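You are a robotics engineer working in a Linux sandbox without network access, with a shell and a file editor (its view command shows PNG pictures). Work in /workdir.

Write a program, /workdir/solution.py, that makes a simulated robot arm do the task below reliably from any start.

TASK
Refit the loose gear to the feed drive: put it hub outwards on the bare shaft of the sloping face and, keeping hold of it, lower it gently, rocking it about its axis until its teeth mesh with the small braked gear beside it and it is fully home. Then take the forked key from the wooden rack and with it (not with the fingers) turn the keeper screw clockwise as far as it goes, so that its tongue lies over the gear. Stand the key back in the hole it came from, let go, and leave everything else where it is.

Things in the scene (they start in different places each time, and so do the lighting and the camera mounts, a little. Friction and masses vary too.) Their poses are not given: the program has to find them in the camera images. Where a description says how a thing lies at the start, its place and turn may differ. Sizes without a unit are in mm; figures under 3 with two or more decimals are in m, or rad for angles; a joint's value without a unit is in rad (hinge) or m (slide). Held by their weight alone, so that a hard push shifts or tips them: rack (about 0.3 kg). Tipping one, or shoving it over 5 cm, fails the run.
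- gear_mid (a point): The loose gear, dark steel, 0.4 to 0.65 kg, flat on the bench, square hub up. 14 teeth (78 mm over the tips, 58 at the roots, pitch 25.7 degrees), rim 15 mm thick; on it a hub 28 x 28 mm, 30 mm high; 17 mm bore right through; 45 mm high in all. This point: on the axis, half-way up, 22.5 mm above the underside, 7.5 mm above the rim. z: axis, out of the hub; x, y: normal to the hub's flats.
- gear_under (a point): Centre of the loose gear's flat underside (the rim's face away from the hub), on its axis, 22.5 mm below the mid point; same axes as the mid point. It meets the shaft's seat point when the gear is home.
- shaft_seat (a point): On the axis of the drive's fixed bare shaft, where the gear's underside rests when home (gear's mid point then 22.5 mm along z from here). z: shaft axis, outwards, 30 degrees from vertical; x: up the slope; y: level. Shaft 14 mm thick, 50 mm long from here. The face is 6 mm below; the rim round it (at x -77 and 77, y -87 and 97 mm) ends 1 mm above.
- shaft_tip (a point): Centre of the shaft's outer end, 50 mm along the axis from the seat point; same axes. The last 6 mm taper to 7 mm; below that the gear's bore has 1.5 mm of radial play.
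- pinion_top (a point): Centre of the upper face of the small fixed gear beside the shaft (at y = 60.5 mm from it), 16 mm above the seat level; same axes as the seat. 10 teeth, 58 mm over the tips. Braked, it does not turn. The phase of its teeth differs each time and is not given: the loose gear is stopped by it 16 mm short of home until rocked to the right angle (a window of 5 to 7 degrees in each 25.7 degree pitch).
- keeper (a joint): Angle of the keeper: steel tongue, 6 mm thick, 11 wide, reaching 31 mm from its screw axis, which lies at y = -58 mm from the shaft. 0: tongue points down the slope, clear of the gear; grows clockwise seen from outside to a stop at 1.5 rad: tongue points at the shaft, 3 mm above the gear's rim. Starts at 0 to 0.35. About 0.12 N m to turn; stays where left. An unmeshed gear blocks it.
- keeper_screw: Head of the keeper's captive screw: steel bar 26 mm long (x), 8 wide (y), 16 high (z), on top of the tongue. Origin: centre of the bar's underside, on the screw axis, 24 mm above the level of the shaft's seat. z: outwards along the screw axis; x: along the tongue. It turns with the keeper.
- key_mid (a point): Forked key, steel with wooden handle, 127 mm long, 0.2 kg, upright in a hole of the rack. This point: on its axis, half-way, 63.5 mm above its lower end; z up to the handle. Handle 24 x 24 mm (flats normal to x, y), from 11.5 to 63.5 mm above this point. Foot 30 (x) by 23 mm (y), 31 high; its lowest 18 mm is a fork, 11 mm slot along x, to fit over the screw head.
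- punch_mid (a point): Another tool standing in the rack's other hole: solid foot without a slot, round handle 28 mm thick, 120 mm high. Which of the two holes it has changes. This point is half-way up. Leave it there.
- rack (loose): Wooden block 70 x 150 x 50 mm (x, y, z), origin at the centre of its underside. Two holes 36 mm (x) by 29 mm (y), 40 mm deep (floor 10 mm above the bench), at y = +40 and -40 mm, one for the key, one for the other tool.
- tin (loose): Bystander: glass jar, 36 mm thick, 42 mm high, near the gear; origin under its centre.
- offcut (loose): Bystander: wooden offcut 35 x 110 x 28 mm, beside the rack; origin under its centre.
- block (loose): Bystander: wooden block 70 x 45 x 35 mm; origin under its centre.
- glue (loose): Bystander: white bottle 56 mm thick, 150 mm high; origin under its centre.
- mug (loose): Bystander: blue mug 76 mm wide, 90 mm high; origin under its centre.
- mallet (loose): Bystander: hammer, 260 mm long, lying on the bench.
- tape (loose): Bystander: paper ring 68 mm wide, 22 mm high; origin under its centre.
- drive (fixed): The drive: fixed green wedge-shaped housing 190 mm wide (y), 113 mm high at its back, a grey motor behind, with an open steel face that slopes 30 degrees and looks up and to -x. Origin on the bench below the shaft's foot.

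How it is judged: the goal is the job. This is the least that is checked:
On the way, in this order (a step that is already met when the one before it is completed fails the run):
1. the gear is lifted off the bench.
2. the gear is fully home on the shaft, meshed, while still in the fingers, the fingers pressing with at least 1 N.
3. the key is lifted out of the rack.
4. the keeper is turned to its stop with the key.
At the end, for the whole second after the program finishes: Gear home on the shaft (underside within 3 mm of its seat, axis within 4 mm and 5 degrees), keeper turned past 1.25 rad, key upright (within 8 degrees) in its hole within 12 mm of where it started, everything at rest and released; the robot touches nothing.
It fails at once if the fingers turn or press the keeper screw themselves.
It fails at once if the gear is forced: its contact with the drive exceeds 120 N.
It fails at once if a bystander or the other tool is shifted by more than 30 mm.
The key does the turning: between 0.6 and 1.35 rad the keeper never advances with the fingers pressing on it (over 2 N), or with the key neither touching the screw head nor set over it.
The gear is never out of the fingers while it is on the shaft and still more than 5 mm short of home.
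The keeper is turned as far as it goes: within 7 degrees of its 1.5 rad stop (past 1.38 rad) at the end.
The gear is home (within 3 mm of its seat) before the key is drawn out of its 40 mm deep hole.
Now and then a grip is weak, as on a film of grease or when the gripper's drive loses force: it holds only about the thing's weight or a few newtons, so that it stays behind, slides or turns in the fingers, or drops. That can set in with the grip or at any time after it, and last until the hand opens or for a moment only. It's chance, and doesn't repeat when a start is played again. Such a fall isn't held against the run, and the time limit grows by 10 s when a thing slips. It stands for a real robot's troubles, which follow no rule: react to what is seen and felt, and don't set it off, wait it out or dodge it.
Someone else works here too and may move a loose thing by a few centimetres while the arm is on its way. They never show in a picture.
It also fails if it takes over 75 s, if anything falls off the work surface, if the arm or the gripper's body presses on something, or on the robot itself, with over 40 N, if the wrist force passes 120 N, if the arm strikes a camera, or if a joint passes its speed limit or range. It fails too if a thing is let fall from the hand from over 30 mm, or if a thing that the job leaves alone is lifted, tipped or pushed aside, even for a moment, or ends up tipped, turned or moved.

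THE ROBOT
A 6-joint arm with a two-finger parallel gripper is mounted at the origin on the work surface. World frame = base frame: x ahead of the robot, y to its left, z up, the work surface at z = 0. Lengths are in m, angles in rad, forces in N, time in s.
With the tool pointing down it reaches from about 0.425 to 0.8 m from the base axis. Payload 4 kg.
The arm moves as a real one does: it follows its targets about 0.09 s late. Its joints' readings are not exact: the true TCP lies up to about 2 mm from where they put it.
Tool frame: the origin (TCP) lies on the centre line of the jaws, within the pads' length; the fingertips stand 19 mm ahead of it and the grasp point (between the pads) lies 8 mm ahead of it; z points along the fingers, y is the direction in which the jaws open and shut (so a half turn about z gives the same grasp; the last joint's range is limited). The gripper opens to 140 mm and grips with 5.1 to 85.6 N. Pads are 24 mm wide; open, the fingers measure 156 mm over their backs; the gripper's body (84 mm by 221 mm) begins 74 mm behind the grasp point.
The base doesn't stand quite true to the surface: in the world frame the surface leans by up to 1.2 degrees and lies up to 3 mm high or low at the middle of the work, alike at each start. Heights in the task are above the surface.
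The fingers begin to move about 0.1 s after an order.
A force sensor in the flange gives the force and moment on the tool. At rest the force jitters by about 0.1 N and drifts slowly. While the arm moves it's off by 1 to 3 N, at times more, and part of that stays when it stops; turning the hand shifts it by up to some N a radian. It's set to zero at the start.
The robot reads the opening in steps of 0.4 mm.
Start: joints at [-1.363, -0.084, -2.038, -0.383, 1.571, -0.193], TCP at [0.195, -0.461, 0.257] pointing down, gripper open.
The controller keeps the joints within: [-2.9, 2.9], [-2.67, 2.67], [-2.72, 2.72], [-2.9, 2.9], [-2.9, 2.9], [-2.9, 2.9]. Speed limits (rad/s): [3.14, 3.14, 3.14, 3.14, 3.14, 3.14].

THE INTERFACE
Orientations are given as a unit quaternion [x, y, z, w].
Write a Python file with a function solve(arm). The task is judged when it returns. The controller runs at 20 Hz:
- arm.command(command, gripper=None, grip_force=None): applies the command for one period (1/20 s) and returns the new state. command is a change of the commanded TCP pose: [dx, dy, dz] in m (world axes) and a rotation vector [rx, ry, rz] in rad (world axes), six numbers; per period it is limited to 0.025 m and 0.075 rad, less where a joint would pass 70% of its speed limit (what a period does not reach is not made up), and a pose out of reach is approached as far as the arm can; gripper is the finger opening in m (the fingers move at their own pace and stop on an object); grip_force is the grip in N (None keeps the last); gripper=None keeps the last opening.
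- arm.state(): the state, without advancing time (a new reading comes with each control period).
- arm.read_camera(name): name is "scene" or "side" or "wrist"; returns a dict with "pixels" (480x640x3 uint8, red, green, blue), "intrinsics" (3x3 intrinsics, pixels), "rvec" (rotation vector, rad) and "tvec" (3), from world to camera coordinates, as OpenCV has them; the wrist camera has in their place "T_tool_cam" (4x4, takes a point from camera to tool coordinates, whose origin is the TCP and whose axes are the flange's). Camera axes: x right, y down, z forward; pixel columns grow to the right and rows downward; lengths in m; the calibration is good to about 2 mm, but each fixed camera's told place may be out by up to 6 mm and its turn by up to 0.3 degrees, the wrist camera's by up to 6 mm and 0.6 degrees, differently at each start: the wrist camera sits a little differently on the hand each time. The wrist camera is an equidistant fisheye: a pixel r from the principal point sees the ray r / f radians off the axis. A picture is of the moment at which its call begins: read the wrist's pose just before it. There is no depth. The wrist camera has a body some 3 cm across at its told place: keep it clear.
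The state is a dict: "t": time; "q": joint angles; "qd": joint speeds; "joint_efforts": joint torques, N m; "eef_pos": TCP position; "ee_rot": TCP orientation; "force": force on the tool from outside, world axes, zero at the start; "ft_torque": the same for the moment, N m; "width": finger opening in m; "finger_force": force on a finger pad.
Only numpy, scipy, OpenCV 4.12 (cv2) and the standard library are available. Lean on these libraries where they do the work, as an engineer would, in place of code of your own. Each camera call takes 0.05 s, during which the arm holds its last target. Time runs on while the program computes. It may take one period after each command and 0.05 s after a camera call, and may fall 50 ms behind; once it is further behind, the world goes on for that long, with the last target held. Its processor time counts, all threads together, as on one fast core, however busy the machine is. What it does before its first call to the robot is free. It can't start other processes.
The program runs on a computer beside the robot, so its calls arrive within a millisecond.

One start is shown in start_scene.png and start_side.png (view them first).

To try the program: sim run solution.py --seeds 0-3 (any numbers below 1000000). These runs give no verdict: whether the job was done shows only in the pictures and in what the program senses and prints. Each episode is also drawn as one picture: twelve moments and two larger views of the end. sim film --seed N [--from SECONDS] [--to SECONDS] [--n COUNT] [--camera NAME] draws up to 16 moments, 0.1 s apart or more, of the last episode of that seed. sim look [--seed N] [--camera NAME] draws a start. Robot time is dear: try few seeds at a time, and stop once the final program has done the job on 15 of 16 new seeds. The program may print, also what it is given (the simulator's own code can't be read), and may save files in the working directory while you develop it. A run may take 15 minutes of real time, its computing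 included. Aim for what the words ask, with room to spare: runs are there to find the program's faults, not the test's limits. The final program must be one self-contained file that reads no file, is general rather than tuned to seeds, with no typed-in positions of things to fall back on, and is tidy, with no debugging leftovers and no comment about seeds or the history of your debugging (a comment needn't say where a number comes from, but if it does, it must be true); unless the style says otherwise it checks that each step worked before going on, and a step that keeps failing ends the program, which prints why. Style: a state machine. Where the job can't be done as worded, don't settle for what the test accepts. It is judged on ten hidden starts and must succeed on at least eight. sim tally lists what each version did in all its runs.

```bash
cd /workdir; ls -la; sim --help; nproc; python3 -V
```

View /workdir/start_scene.png

View /workdir/start_side.png

```text
total 948
drwxr-xr-x  3 agent agent   4096 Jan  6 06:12 .
drwxr-xr-x 23 root  root    4096 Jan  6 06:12 ..
drwxr-xr-x  2 agent agent   4096 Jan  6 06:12 pics
-rw-r--r--  1 agent agent 478889 Jan  1  1970 start_scene.png
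-rw-r--r--  1 agent agent 478038 Jan  1  1970 start_side.png
usage: sim [-h] {run,look,film,tally} ...

positional arguments:
  {run,look,film,tally}

options:
  -h, --help            show this help message and exit
4
Python 3.13.15
```

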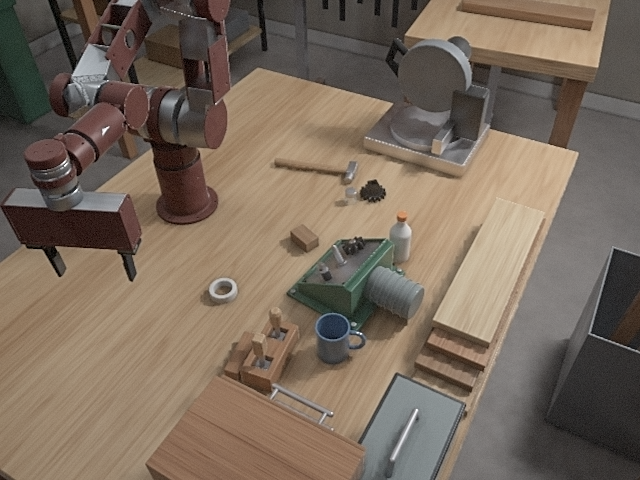

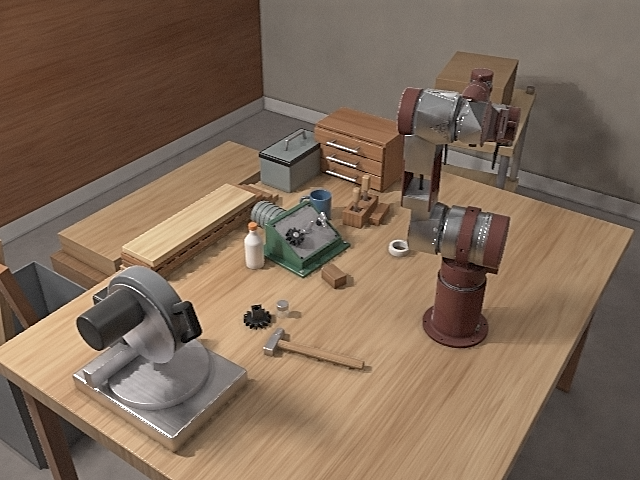

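```bash
cd /workdir; for c in run look film tally; do sim $c --help; done; ls pics; sim look --seed 1; sim look --seed 2 --camera wrist; ls pics; python3 -c "import cv2, scipy, numpy; print(cv2.__version__, scipy.__version__, numpy.__version__)"; python3 -c "import matplotlib"
```

```text
usage: sim run [-h] [--seeds SEEDS] [--film] program

positional arguments:
  program

options:
  -h, --help     show this help message and exit
  --seeds SEEDS
  --film
usage: sim look [-h] [--seed SEED] [--camera CAMERA]

options:
  -h, --help       show this help message and exit
  --seed SEED
  --camera CAMERA
usage: sim film [-h] [--seed SEED] [--from START] [--to STOP] [--n N]
                [--camera CAMERA]

options:
  -h, --help       show this help message and exit
  --seed SEED
  --from START
  --to STOP
  --n N
  --camera CAMERA
usage: sim tally [-h] [program]

positional arguments:
  program

options:
  -h, --help  show this help message and exit
picture: /workdir/pics/look_1.png
picture: /workdir/pics/look_2.png
look_1.png
look_2.png
4.12.0 1.16.1 2.3.5
Traceback (most recent call last):
  File "<string>", line 1, in <module>
    import matplotlib
ModuleNotFoundError: No module named 'matplotlib'
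```

View /workdir/pics/look_1.png

View /workdir/pics/look_2.png

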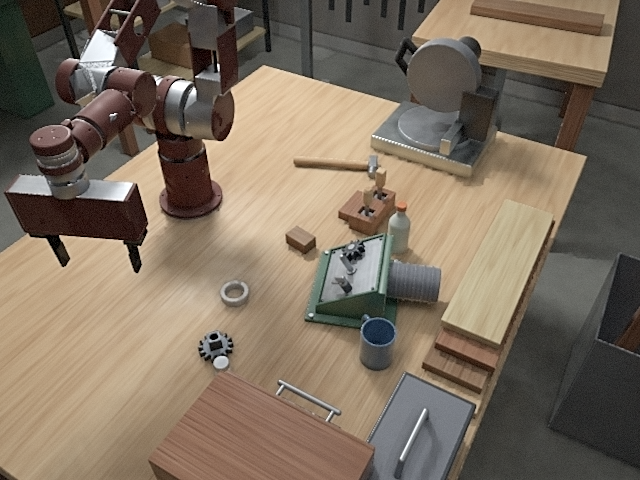

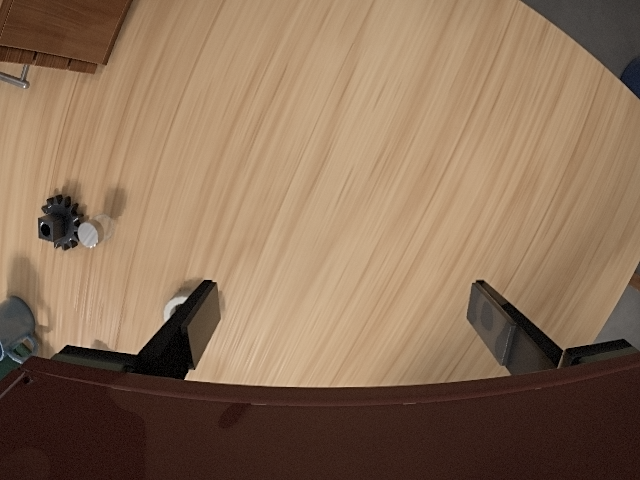

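```bash
cd /workdir; mkdir -p dev data; cat > dev/p0.py <<'E'
import numpy as np, pickle, time, os
def solve(arm):
    np.set_printoptions(precision=4, suppress=True)
    s=arm.state(); print(s)
    d={'s':s}
    for n in ('scene','side','wrist'):
        c=arm.read_camera(n); d[n]=c
        print(n,{k:v for k,v in c.items() if k!='pixels'})
    print(os.getcwd(), [a for a in dir(arm) if a[0]!='_'])
    k=len([f for f in os.listdir('/workdir/data') if f.startswith('start')])
    pickle.dump(d,open('/workdir/data/start%d_%d.pkl'%(k,time.time()*1000%100000),'wb'))
E
time sim run dev/p0.py --seeds 0-1; ls data pics
for s in 2 3 4 5 6 7 8 9 10; do sim look --seed $s >/dev/null; done
python3 - <<'E'
import cv2,numpy as np
im=[cv2.imread(f'/workdir/pics/look_{s}.png')[100:440,140:520] for s in range(2,11)]
cv2.imwrite('/workdir/pics/m.png',np.vstack([np.hstack(im[i*3:i*3+3]) for i in range(3)]))
E
```

View /workdir/pics/m.png

```text
seed 0: ran (1.45 s)
  peaks (forces smoothed over 0.04 s; joint_speed as a share of its limit): {'wrist_N': 0.08, 'joint_speed': 0.0}
  printed:
    {'t': 0.0, 'q': array([-1.3634, -0.0838, -2.0472, -0.3786,  1.5708, -0.1925]), 'qd': array([-0.0009,  0.0002, -0.0006, -0.0001, -0.0013,  0.    ]), 'joint_efforts': array([ -0.1658, -26.0542,  25.736 ,  -6.0786,  -0.008 ,   0.0042]), 'eef_pos': array([ 0.1937, -0.4561,  0.2516]), 'ee_rot': array([ 0.8334, -0.5526, -0.005 , -0.0049]), 'force': array([0., 0., 0.]), 'ft_torque': array([-0.    , -0.0005,  0.0003]), 'finger_force': 0.0, 'width': 0.140481}
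    scene {'intrinsics': array([[571.5292,   0.    , 328.8626],
           [  0.    , 571.5292, 232.7932],
           [  0.    ,   0.    ,   1.    ]]), 'rvec': array([ 2.2844,  0.6143, -0.2451]), 'tvec': array([-0.3943, -0.1107,  1.6653])}
    side {'intrinsics': array([[656.2646,   0.    , 323.0958],
           [  0.    , 656.2646, 239.4994],
           [  0.    ,   0.    ,   1.    ]]), 'rvec': array([ 0.777 , -2.4279,  1.3005]), 'tvec': array([0.37  , 0.24  , 1.7784])}
    wrist {'intrinsics': array([[371.6483,   0.    , 319.8372],
           [  0.    , 371.6483, 238.2619],
           [  0.    ,   0.    ,   1.    ]]), 'T_tool_cam': array([[-0.001 , -0.961 , -0.2766,  0.0838],
           [ 1.    , -0.0007, -0.0011, -0.0137],
           [ 0.0008, -0.2766,  0.961 , -0.1631],
           [ 0.    ,  0.    ,  0.    ,  1.    ]])}
    /workdir ['Unreachable', 'command', 'read_camera', 'state']
seed 1: ran (1.45 s)
  peaks (forces smoothed over 0.04 s; joint_speed as a share of its limit): {'wrist_N': 0.08, 'joint_speed': 0.0}
  printed:
    {'t': 0.0, 'q': array([-1.3634, -0.0838, -2.0472, -0.3786,  1.5708, -0.1925]), 'qd': array([-0.0015,  0.0006, -0.0005,  0.0002,  0.0002,  0.0007]), 'joint_efforts': array([ -0.1636, -26.0676,  25.741 ,  -6.0771,   0.0033,   0.0096]), 'eef_pos': array([ 0.1937, -0.4561,  0.2516]), 'ee_rot': array([ 0.8334, -0.5526, -0.005 , -0.0049]), 'force': array([0., 0., 0.]), 'ft_torque': array([0.0062, 0.0041, 0.0023]), 'finger_force': 0.0, 'width': 0.140481}
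    scene {'intrinsics': array([[571.5292,   0.    , 328.8626],
           [  0.    , 571.5292, 232.7932],
           [  0.    ,   0.    ,   1.    ]]), 'rvec': array([ 2.2556,  0.6027, -0.242 ]), 'tvec': array([-0.4009, -0.103 ,  1.6528])}
    side {'intrinsics': array([[656.2646,   0.    , 323.0958],
           [  0.    , 656.2646, 239.4994],
           [  0.    ,   0.    ,   1.    ]]), 'rvec': array([ 0.7219, -2.4354,  1.2831]), 'tvec': array([0.3831, 0.2237, 1.7981])}
    wrist {'intrinsics': array([[371.6483,   0.    , 319.8372],
           [  0.    , 371.6483, 238.2619],
           [  0.    ,   0.    ,   1.    ]]), 'T_tool_cam': array([[-0.001 , -0.961 , -0.2766,  0.0838],
           [ 1.    , -0.0007, -0.0011, -0.0137],
           [ 0.0008, -0.2766,  0.961 , -0.1631],
           [ 0.    ,  0.    ,  0.    ,  1.    ]])}
    /workdir ['Unreachable', 'command', 'read_camera', 'state']
2 run
data:
start0_23148.pkl
start1_24992.pkl

pics:
look_1.png
look_2.png

real	0m8.897s
user	0m0.049s
sys	0m0.008s
```

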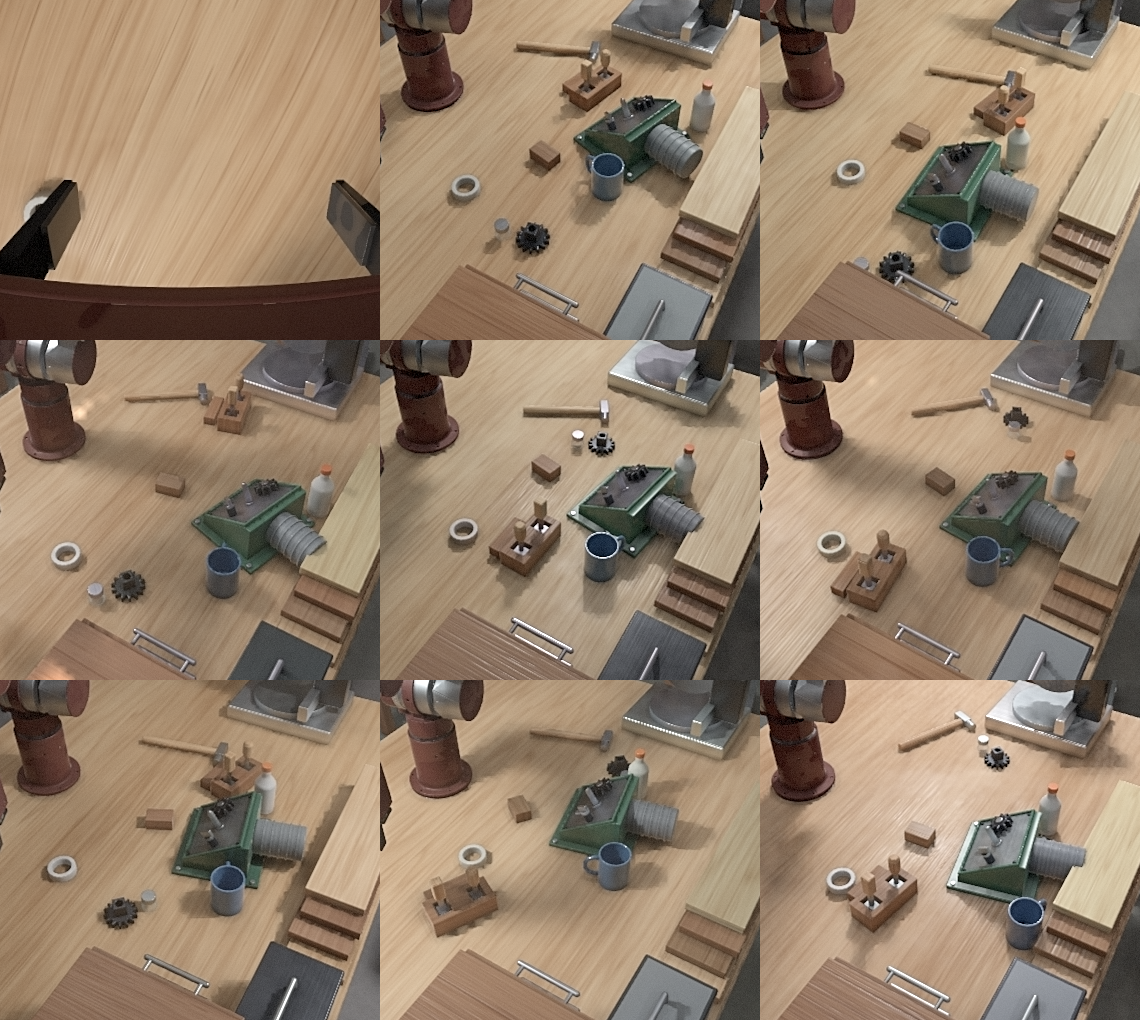

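```bash
cd /workdir; cat > dev/rect.py <<'E'
import pickle,glob,cv2,numpy as np
out=[]
for f in sorted(glob.glob('data/start*')):
    d=pickle.load(open(f,'rb')); row=[]
    for n in ('scene','side'):
        c=d[n]; R=cv2.Rodrigues(c['rvec'])[0]; print(n,-R.T@c['tvec'])
        xs=np.arange(1.0,0.1,-0.002); ys=np.arange(0.65,-0.65,-0.002)
        X,Y=np.meshgrid(xs,ys,indexing='ij'); P=np.stack([X,Y,0*X],-1)@R.T+c['tvec']; uv=(P/P[...,2:])@c['intrinsics'].T
        im=cv2.remap(c['pixels'][...,::-1].copy(),uv[...,0].astype('f4'),uv[...,1].astype('f4'),1)
        for x in np.arange(.2,1,.1): r=int((1-x)/.002); cv2.line(im,(0,r),(650,r),(255,255,0),1); cv2.putText(im,'%.1f'%x,(0,r),0,.4,(255,255,255))
        for y in np.arange(-.6,.61,.1): r=int((.65-y)/.002); cv2.line(im,(r,0),(r,450),(255,255,0),1); cv2.putText(im,'%.1f'%y,(r,10),0,.4,(255,255,255))
        row.append(im)
    out.append(np.hstack(row))
cv2.imwrite('pics/m.png',np.vstack(out))
E
python3 dev/rect.py
```

View /workdir/pics/m.png

```text
scene [ 0.9656398  -0.92159534  1.05896914]
side [-0.46715442  1.33106059  1.20007178]
scene [ 0.96253648 -0.90022187  1.09734236]
side [-0.46660463  1.31674683  1.18564236]
```

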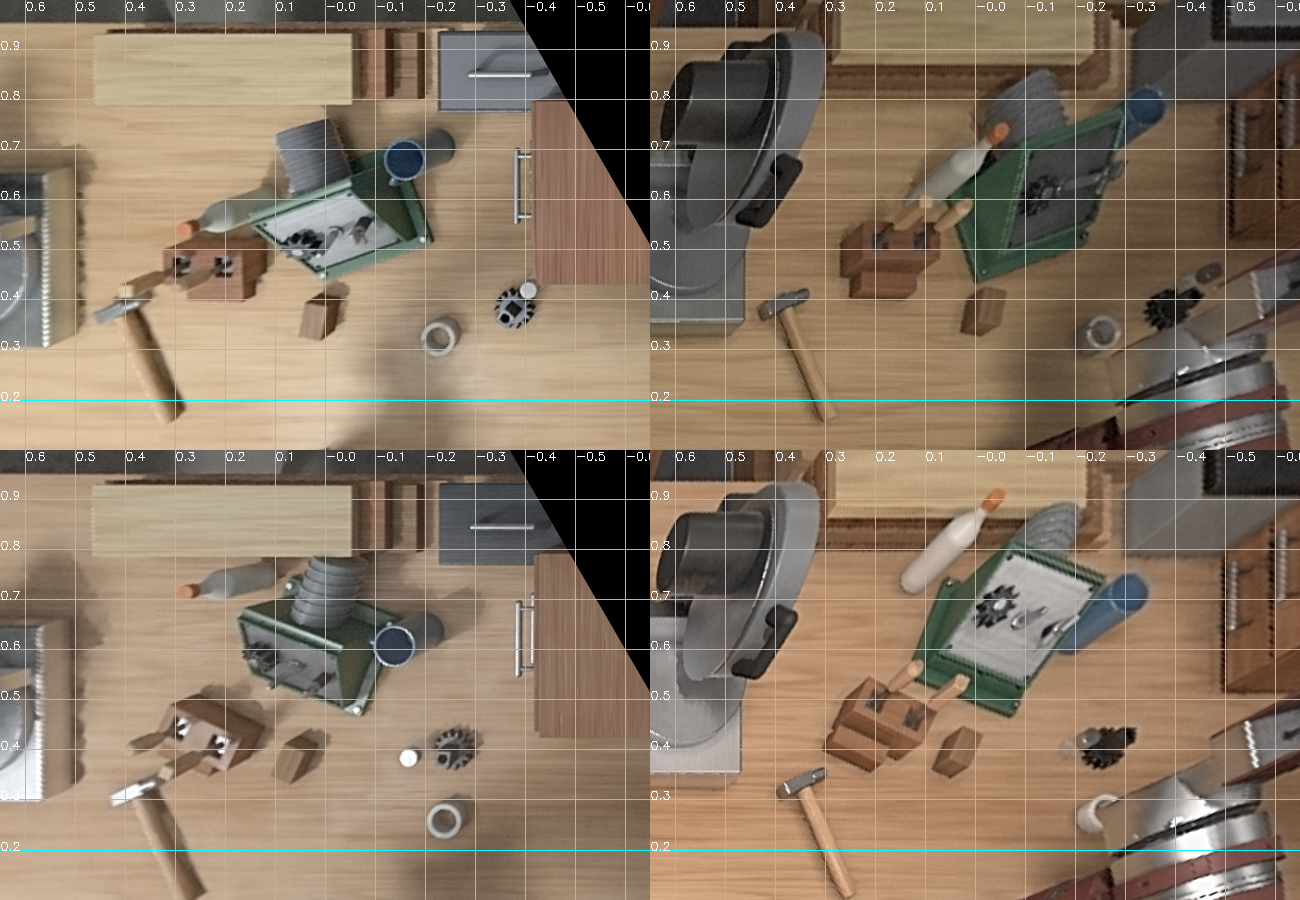

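```bash
cd /workdir; cat > dev/p1.py <<'E'
import numpy as np, pickle, time, os
from scipy.spatial.transform import Rotation as Rot
def down(yaw,tilt=0): return Rot.from_euler('z',yaw)*Rot.from_euler('y',-tilt)*Rot.from_euler('x',np.pi)
def solve(arm):
    np.set_printoptions(precision=4, suppress=True)
    s=arm.state(); log=[]; pics=[]
    C={'p':s['eef_pos'].copy(),'R':Rot.from_quat(s['ee_rot'])}
    def step(p,R,g=None):
        d=np.r_[p-C['p'],(R*C['R'].inv()).as_rotvec()]
        s=arm.command(d,gripper=g); C['p']=p;C['R']=R
        log.append((p,R.as_quat(),s)); return s
    def move(p,R,g=None,v=0.3):
        p=np.array(p,float);p0,R0=C['p'],C['R']; w=(R*R0.inv()).as_rotvec()
        n=int(max(np.linalg.norm(p-p0)/v,np.linalg.norm(w)/0.9)*1.5*20)+6
        for i in range(1,n+1):
            u=i/n;u=u*u*(3-2*u); step(p0+u*(p-p0),Rot.from_rotvec(u*w)*R0,g)
        for i in range(10): s=step(p,R,g)
        print(round(s['t'],2),p,s['eef_pos']-p,(Rot.from_quat(s['ee_rot'])*R.inv()).as_rotvec(),s['q'],s['force'])
    def pic(n='wrist'):
        s=arm.state(); c=arm.read_camera(n); pics.append((n,s,c))
    pic('scene');pic('side');pic()
    for i in range(10): s=step(C['p'],C['R']); 
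    print(s['eef_pos']-C['p'])
    move([0.33,-0.33,0.25],down(-0.78)); pic()
    move([0.36,-0.35,0.12],down(-0.78),0.06); pic()
    move([0.385,-0.375,0.08],down(-0.78),0.045); pic()
    move([0.42,-0.2,0.25],down(-0.3),0.0); pic()
    move([0.48,-0.08,0.25],down(0),0.14); pic()
    move([0.47,-0.09,0.22],down(0.35,0.52)); pic()
    move([0.50,-0.08,0.16],down(0.35,0.52)); pic()
    move([0.50,-0.08,0.22],down(1.2,0.0)); pic()
    move([0.43,0.18,0.27],down(0.3)); pic()
    move([0.47,0.20,0.19],down(0.0),0.05); pic()
    move([0.49,0.20,0.19],down(1.57),0.05); pic()
    pic('scene');pic('side')
    pickle.dump((log,pics),open('/workdir/data/p1.pkl','wb'))
E
time sim run dev/p1.py --seeds 1
python3 - <<'E'
import pickle,cv2,numpy as np
log,pics=pickle.load(open('/workdir/data/p1.pkl','rb'))
im=[c['pixels'][...,::-1] for n,s,c in pics if n=='wrist']
cv2.imwrite('/workdir/pics/m.png',np.vstack([np.hstack(im[i*2:i*2+2]) for i in range(3)]))
cv2.imwrite('/workdir/pics/m2.png',np.vstack([np.hstack(im[i*2:i*2+2]) for i in range(3,6)]))
E
```

View /workdir/pics/m.png

View /workdir/pics/m2.png

```text
seed 1: ran (22.5 s)
  peaks (forces smoothed over 0.04 s; joint_speed as a share of its limit): {'wrist_N': 1.65, 'joint_speed': 0.4}
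  printed:
    [-0. -0. -0.]
    2.35 [ 0.33 -0.33  0.25] [ 0.0008 -0.0044  0.0058] [-0.0114 -0.0078 -0.0001] [-0.9958 -0.191  -2.146  -0.398   1.5711 -0.2156] [1.0694 1.5031 0.0018]
    3.85 [ 0.36 -0.35  0.12] [ 0.001  -0.0046  0.0061] [-0.0122 -0.0083 -0.0001] [-0.9666  0.2283 -2.2405 -0.9127  1.5707 -0.1865] [ 1.3635  2.2044 -0.5558]
    4.95 [ 0.385 -0.375  0.08 ] [ 0.0009 -0.0044  0.006 ] [-0.0119 -0.0081  0.    ] [-0.9544  0.4363 -2.1351 -1.0149  1.5705 -0.1745] [1.0265 1.4084 0.4521]
    7.0 [ 0.42 -0.2   0.25] [ 0.0008 -0.0043  0.0058] [-0.0067 -0.0121  0.0001] [-0.6591 -0.2005 -2.1533 -0.3957  1.5729 -0.3591] [2.0676 3.6845 0.1521]
    8.5 [ 0.48 -0.08  0.25] [ 0.0008 -0.0044  0.0056] [-0.0024 -0.0133 -0.0002] [-0.3723 -0.1284 -2.0942 -0.4083  1.5734 -0.3721] [1.6025 4.8195 0.4653]
    10.35 [ 0.47 -0.09  0.22] [ 0.001  -0.0047  0.0062] [ 0.0019 -0.0141 -0.0018] [-0.62   -0.0925 -2.6125 -1.2748  2.0018 -0.8971] [-1.0487  4.9917  1.9334]
    11.5 [ 0.5  -0.08  0.16] [ 0.0013 -0.0046  0.0064] [ 0.0019 -0.015  -0.0013] [-0.5542  0.3399 -2.5568 -1.6798  1.9805 -0.8296] [-1.0461  5.0767  1.5602]
    13.95 [ 0.5  -0.08  0.22] [ 0.0008 -0.0044  0.0058] [ 0.012  -0.0074 -0.0002] [-0.3632 -0.0122 -2.0847 -0.5044  1.5846 -1.563 ] [-2.0895  8.3072 -0.3388]
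    16.25 [0.43 0.18 0.27] [ 0.0008 -0.0044  0.0058] [ 0.0013 -0.0139  0.0001] [ 0.1806 -0.2346 -2.1116 -0.3201  1.5696 -0.1195] [0.6183 5.6912 0.0161]
    17.6 [0.47 0.2  0.19] [ 0.0012 -0.0044  0.0062] [-0.0025 -0.0145 -0.0001] [ 0.2075  0.0528 -2.1391 -0.6348  1.5653  0.2077] [1.7033 4.5752 0.2065]
    21.05 [0.49 0.2  0.19] [ 0.0009 -0.0044  0.0059] [ 0.0137 -0.0028 -0.0001] [ 0.1911  0.1088 -2.0716 -0.6149  1.5837 -1.3788] [-3.7094  7.2777  0.5017]
seed 1 drawn, picture: /workdir/pics/film_3_1.png
1 run

real	0m44.416s
user	0m0.047s
sys	0m0.005s
```

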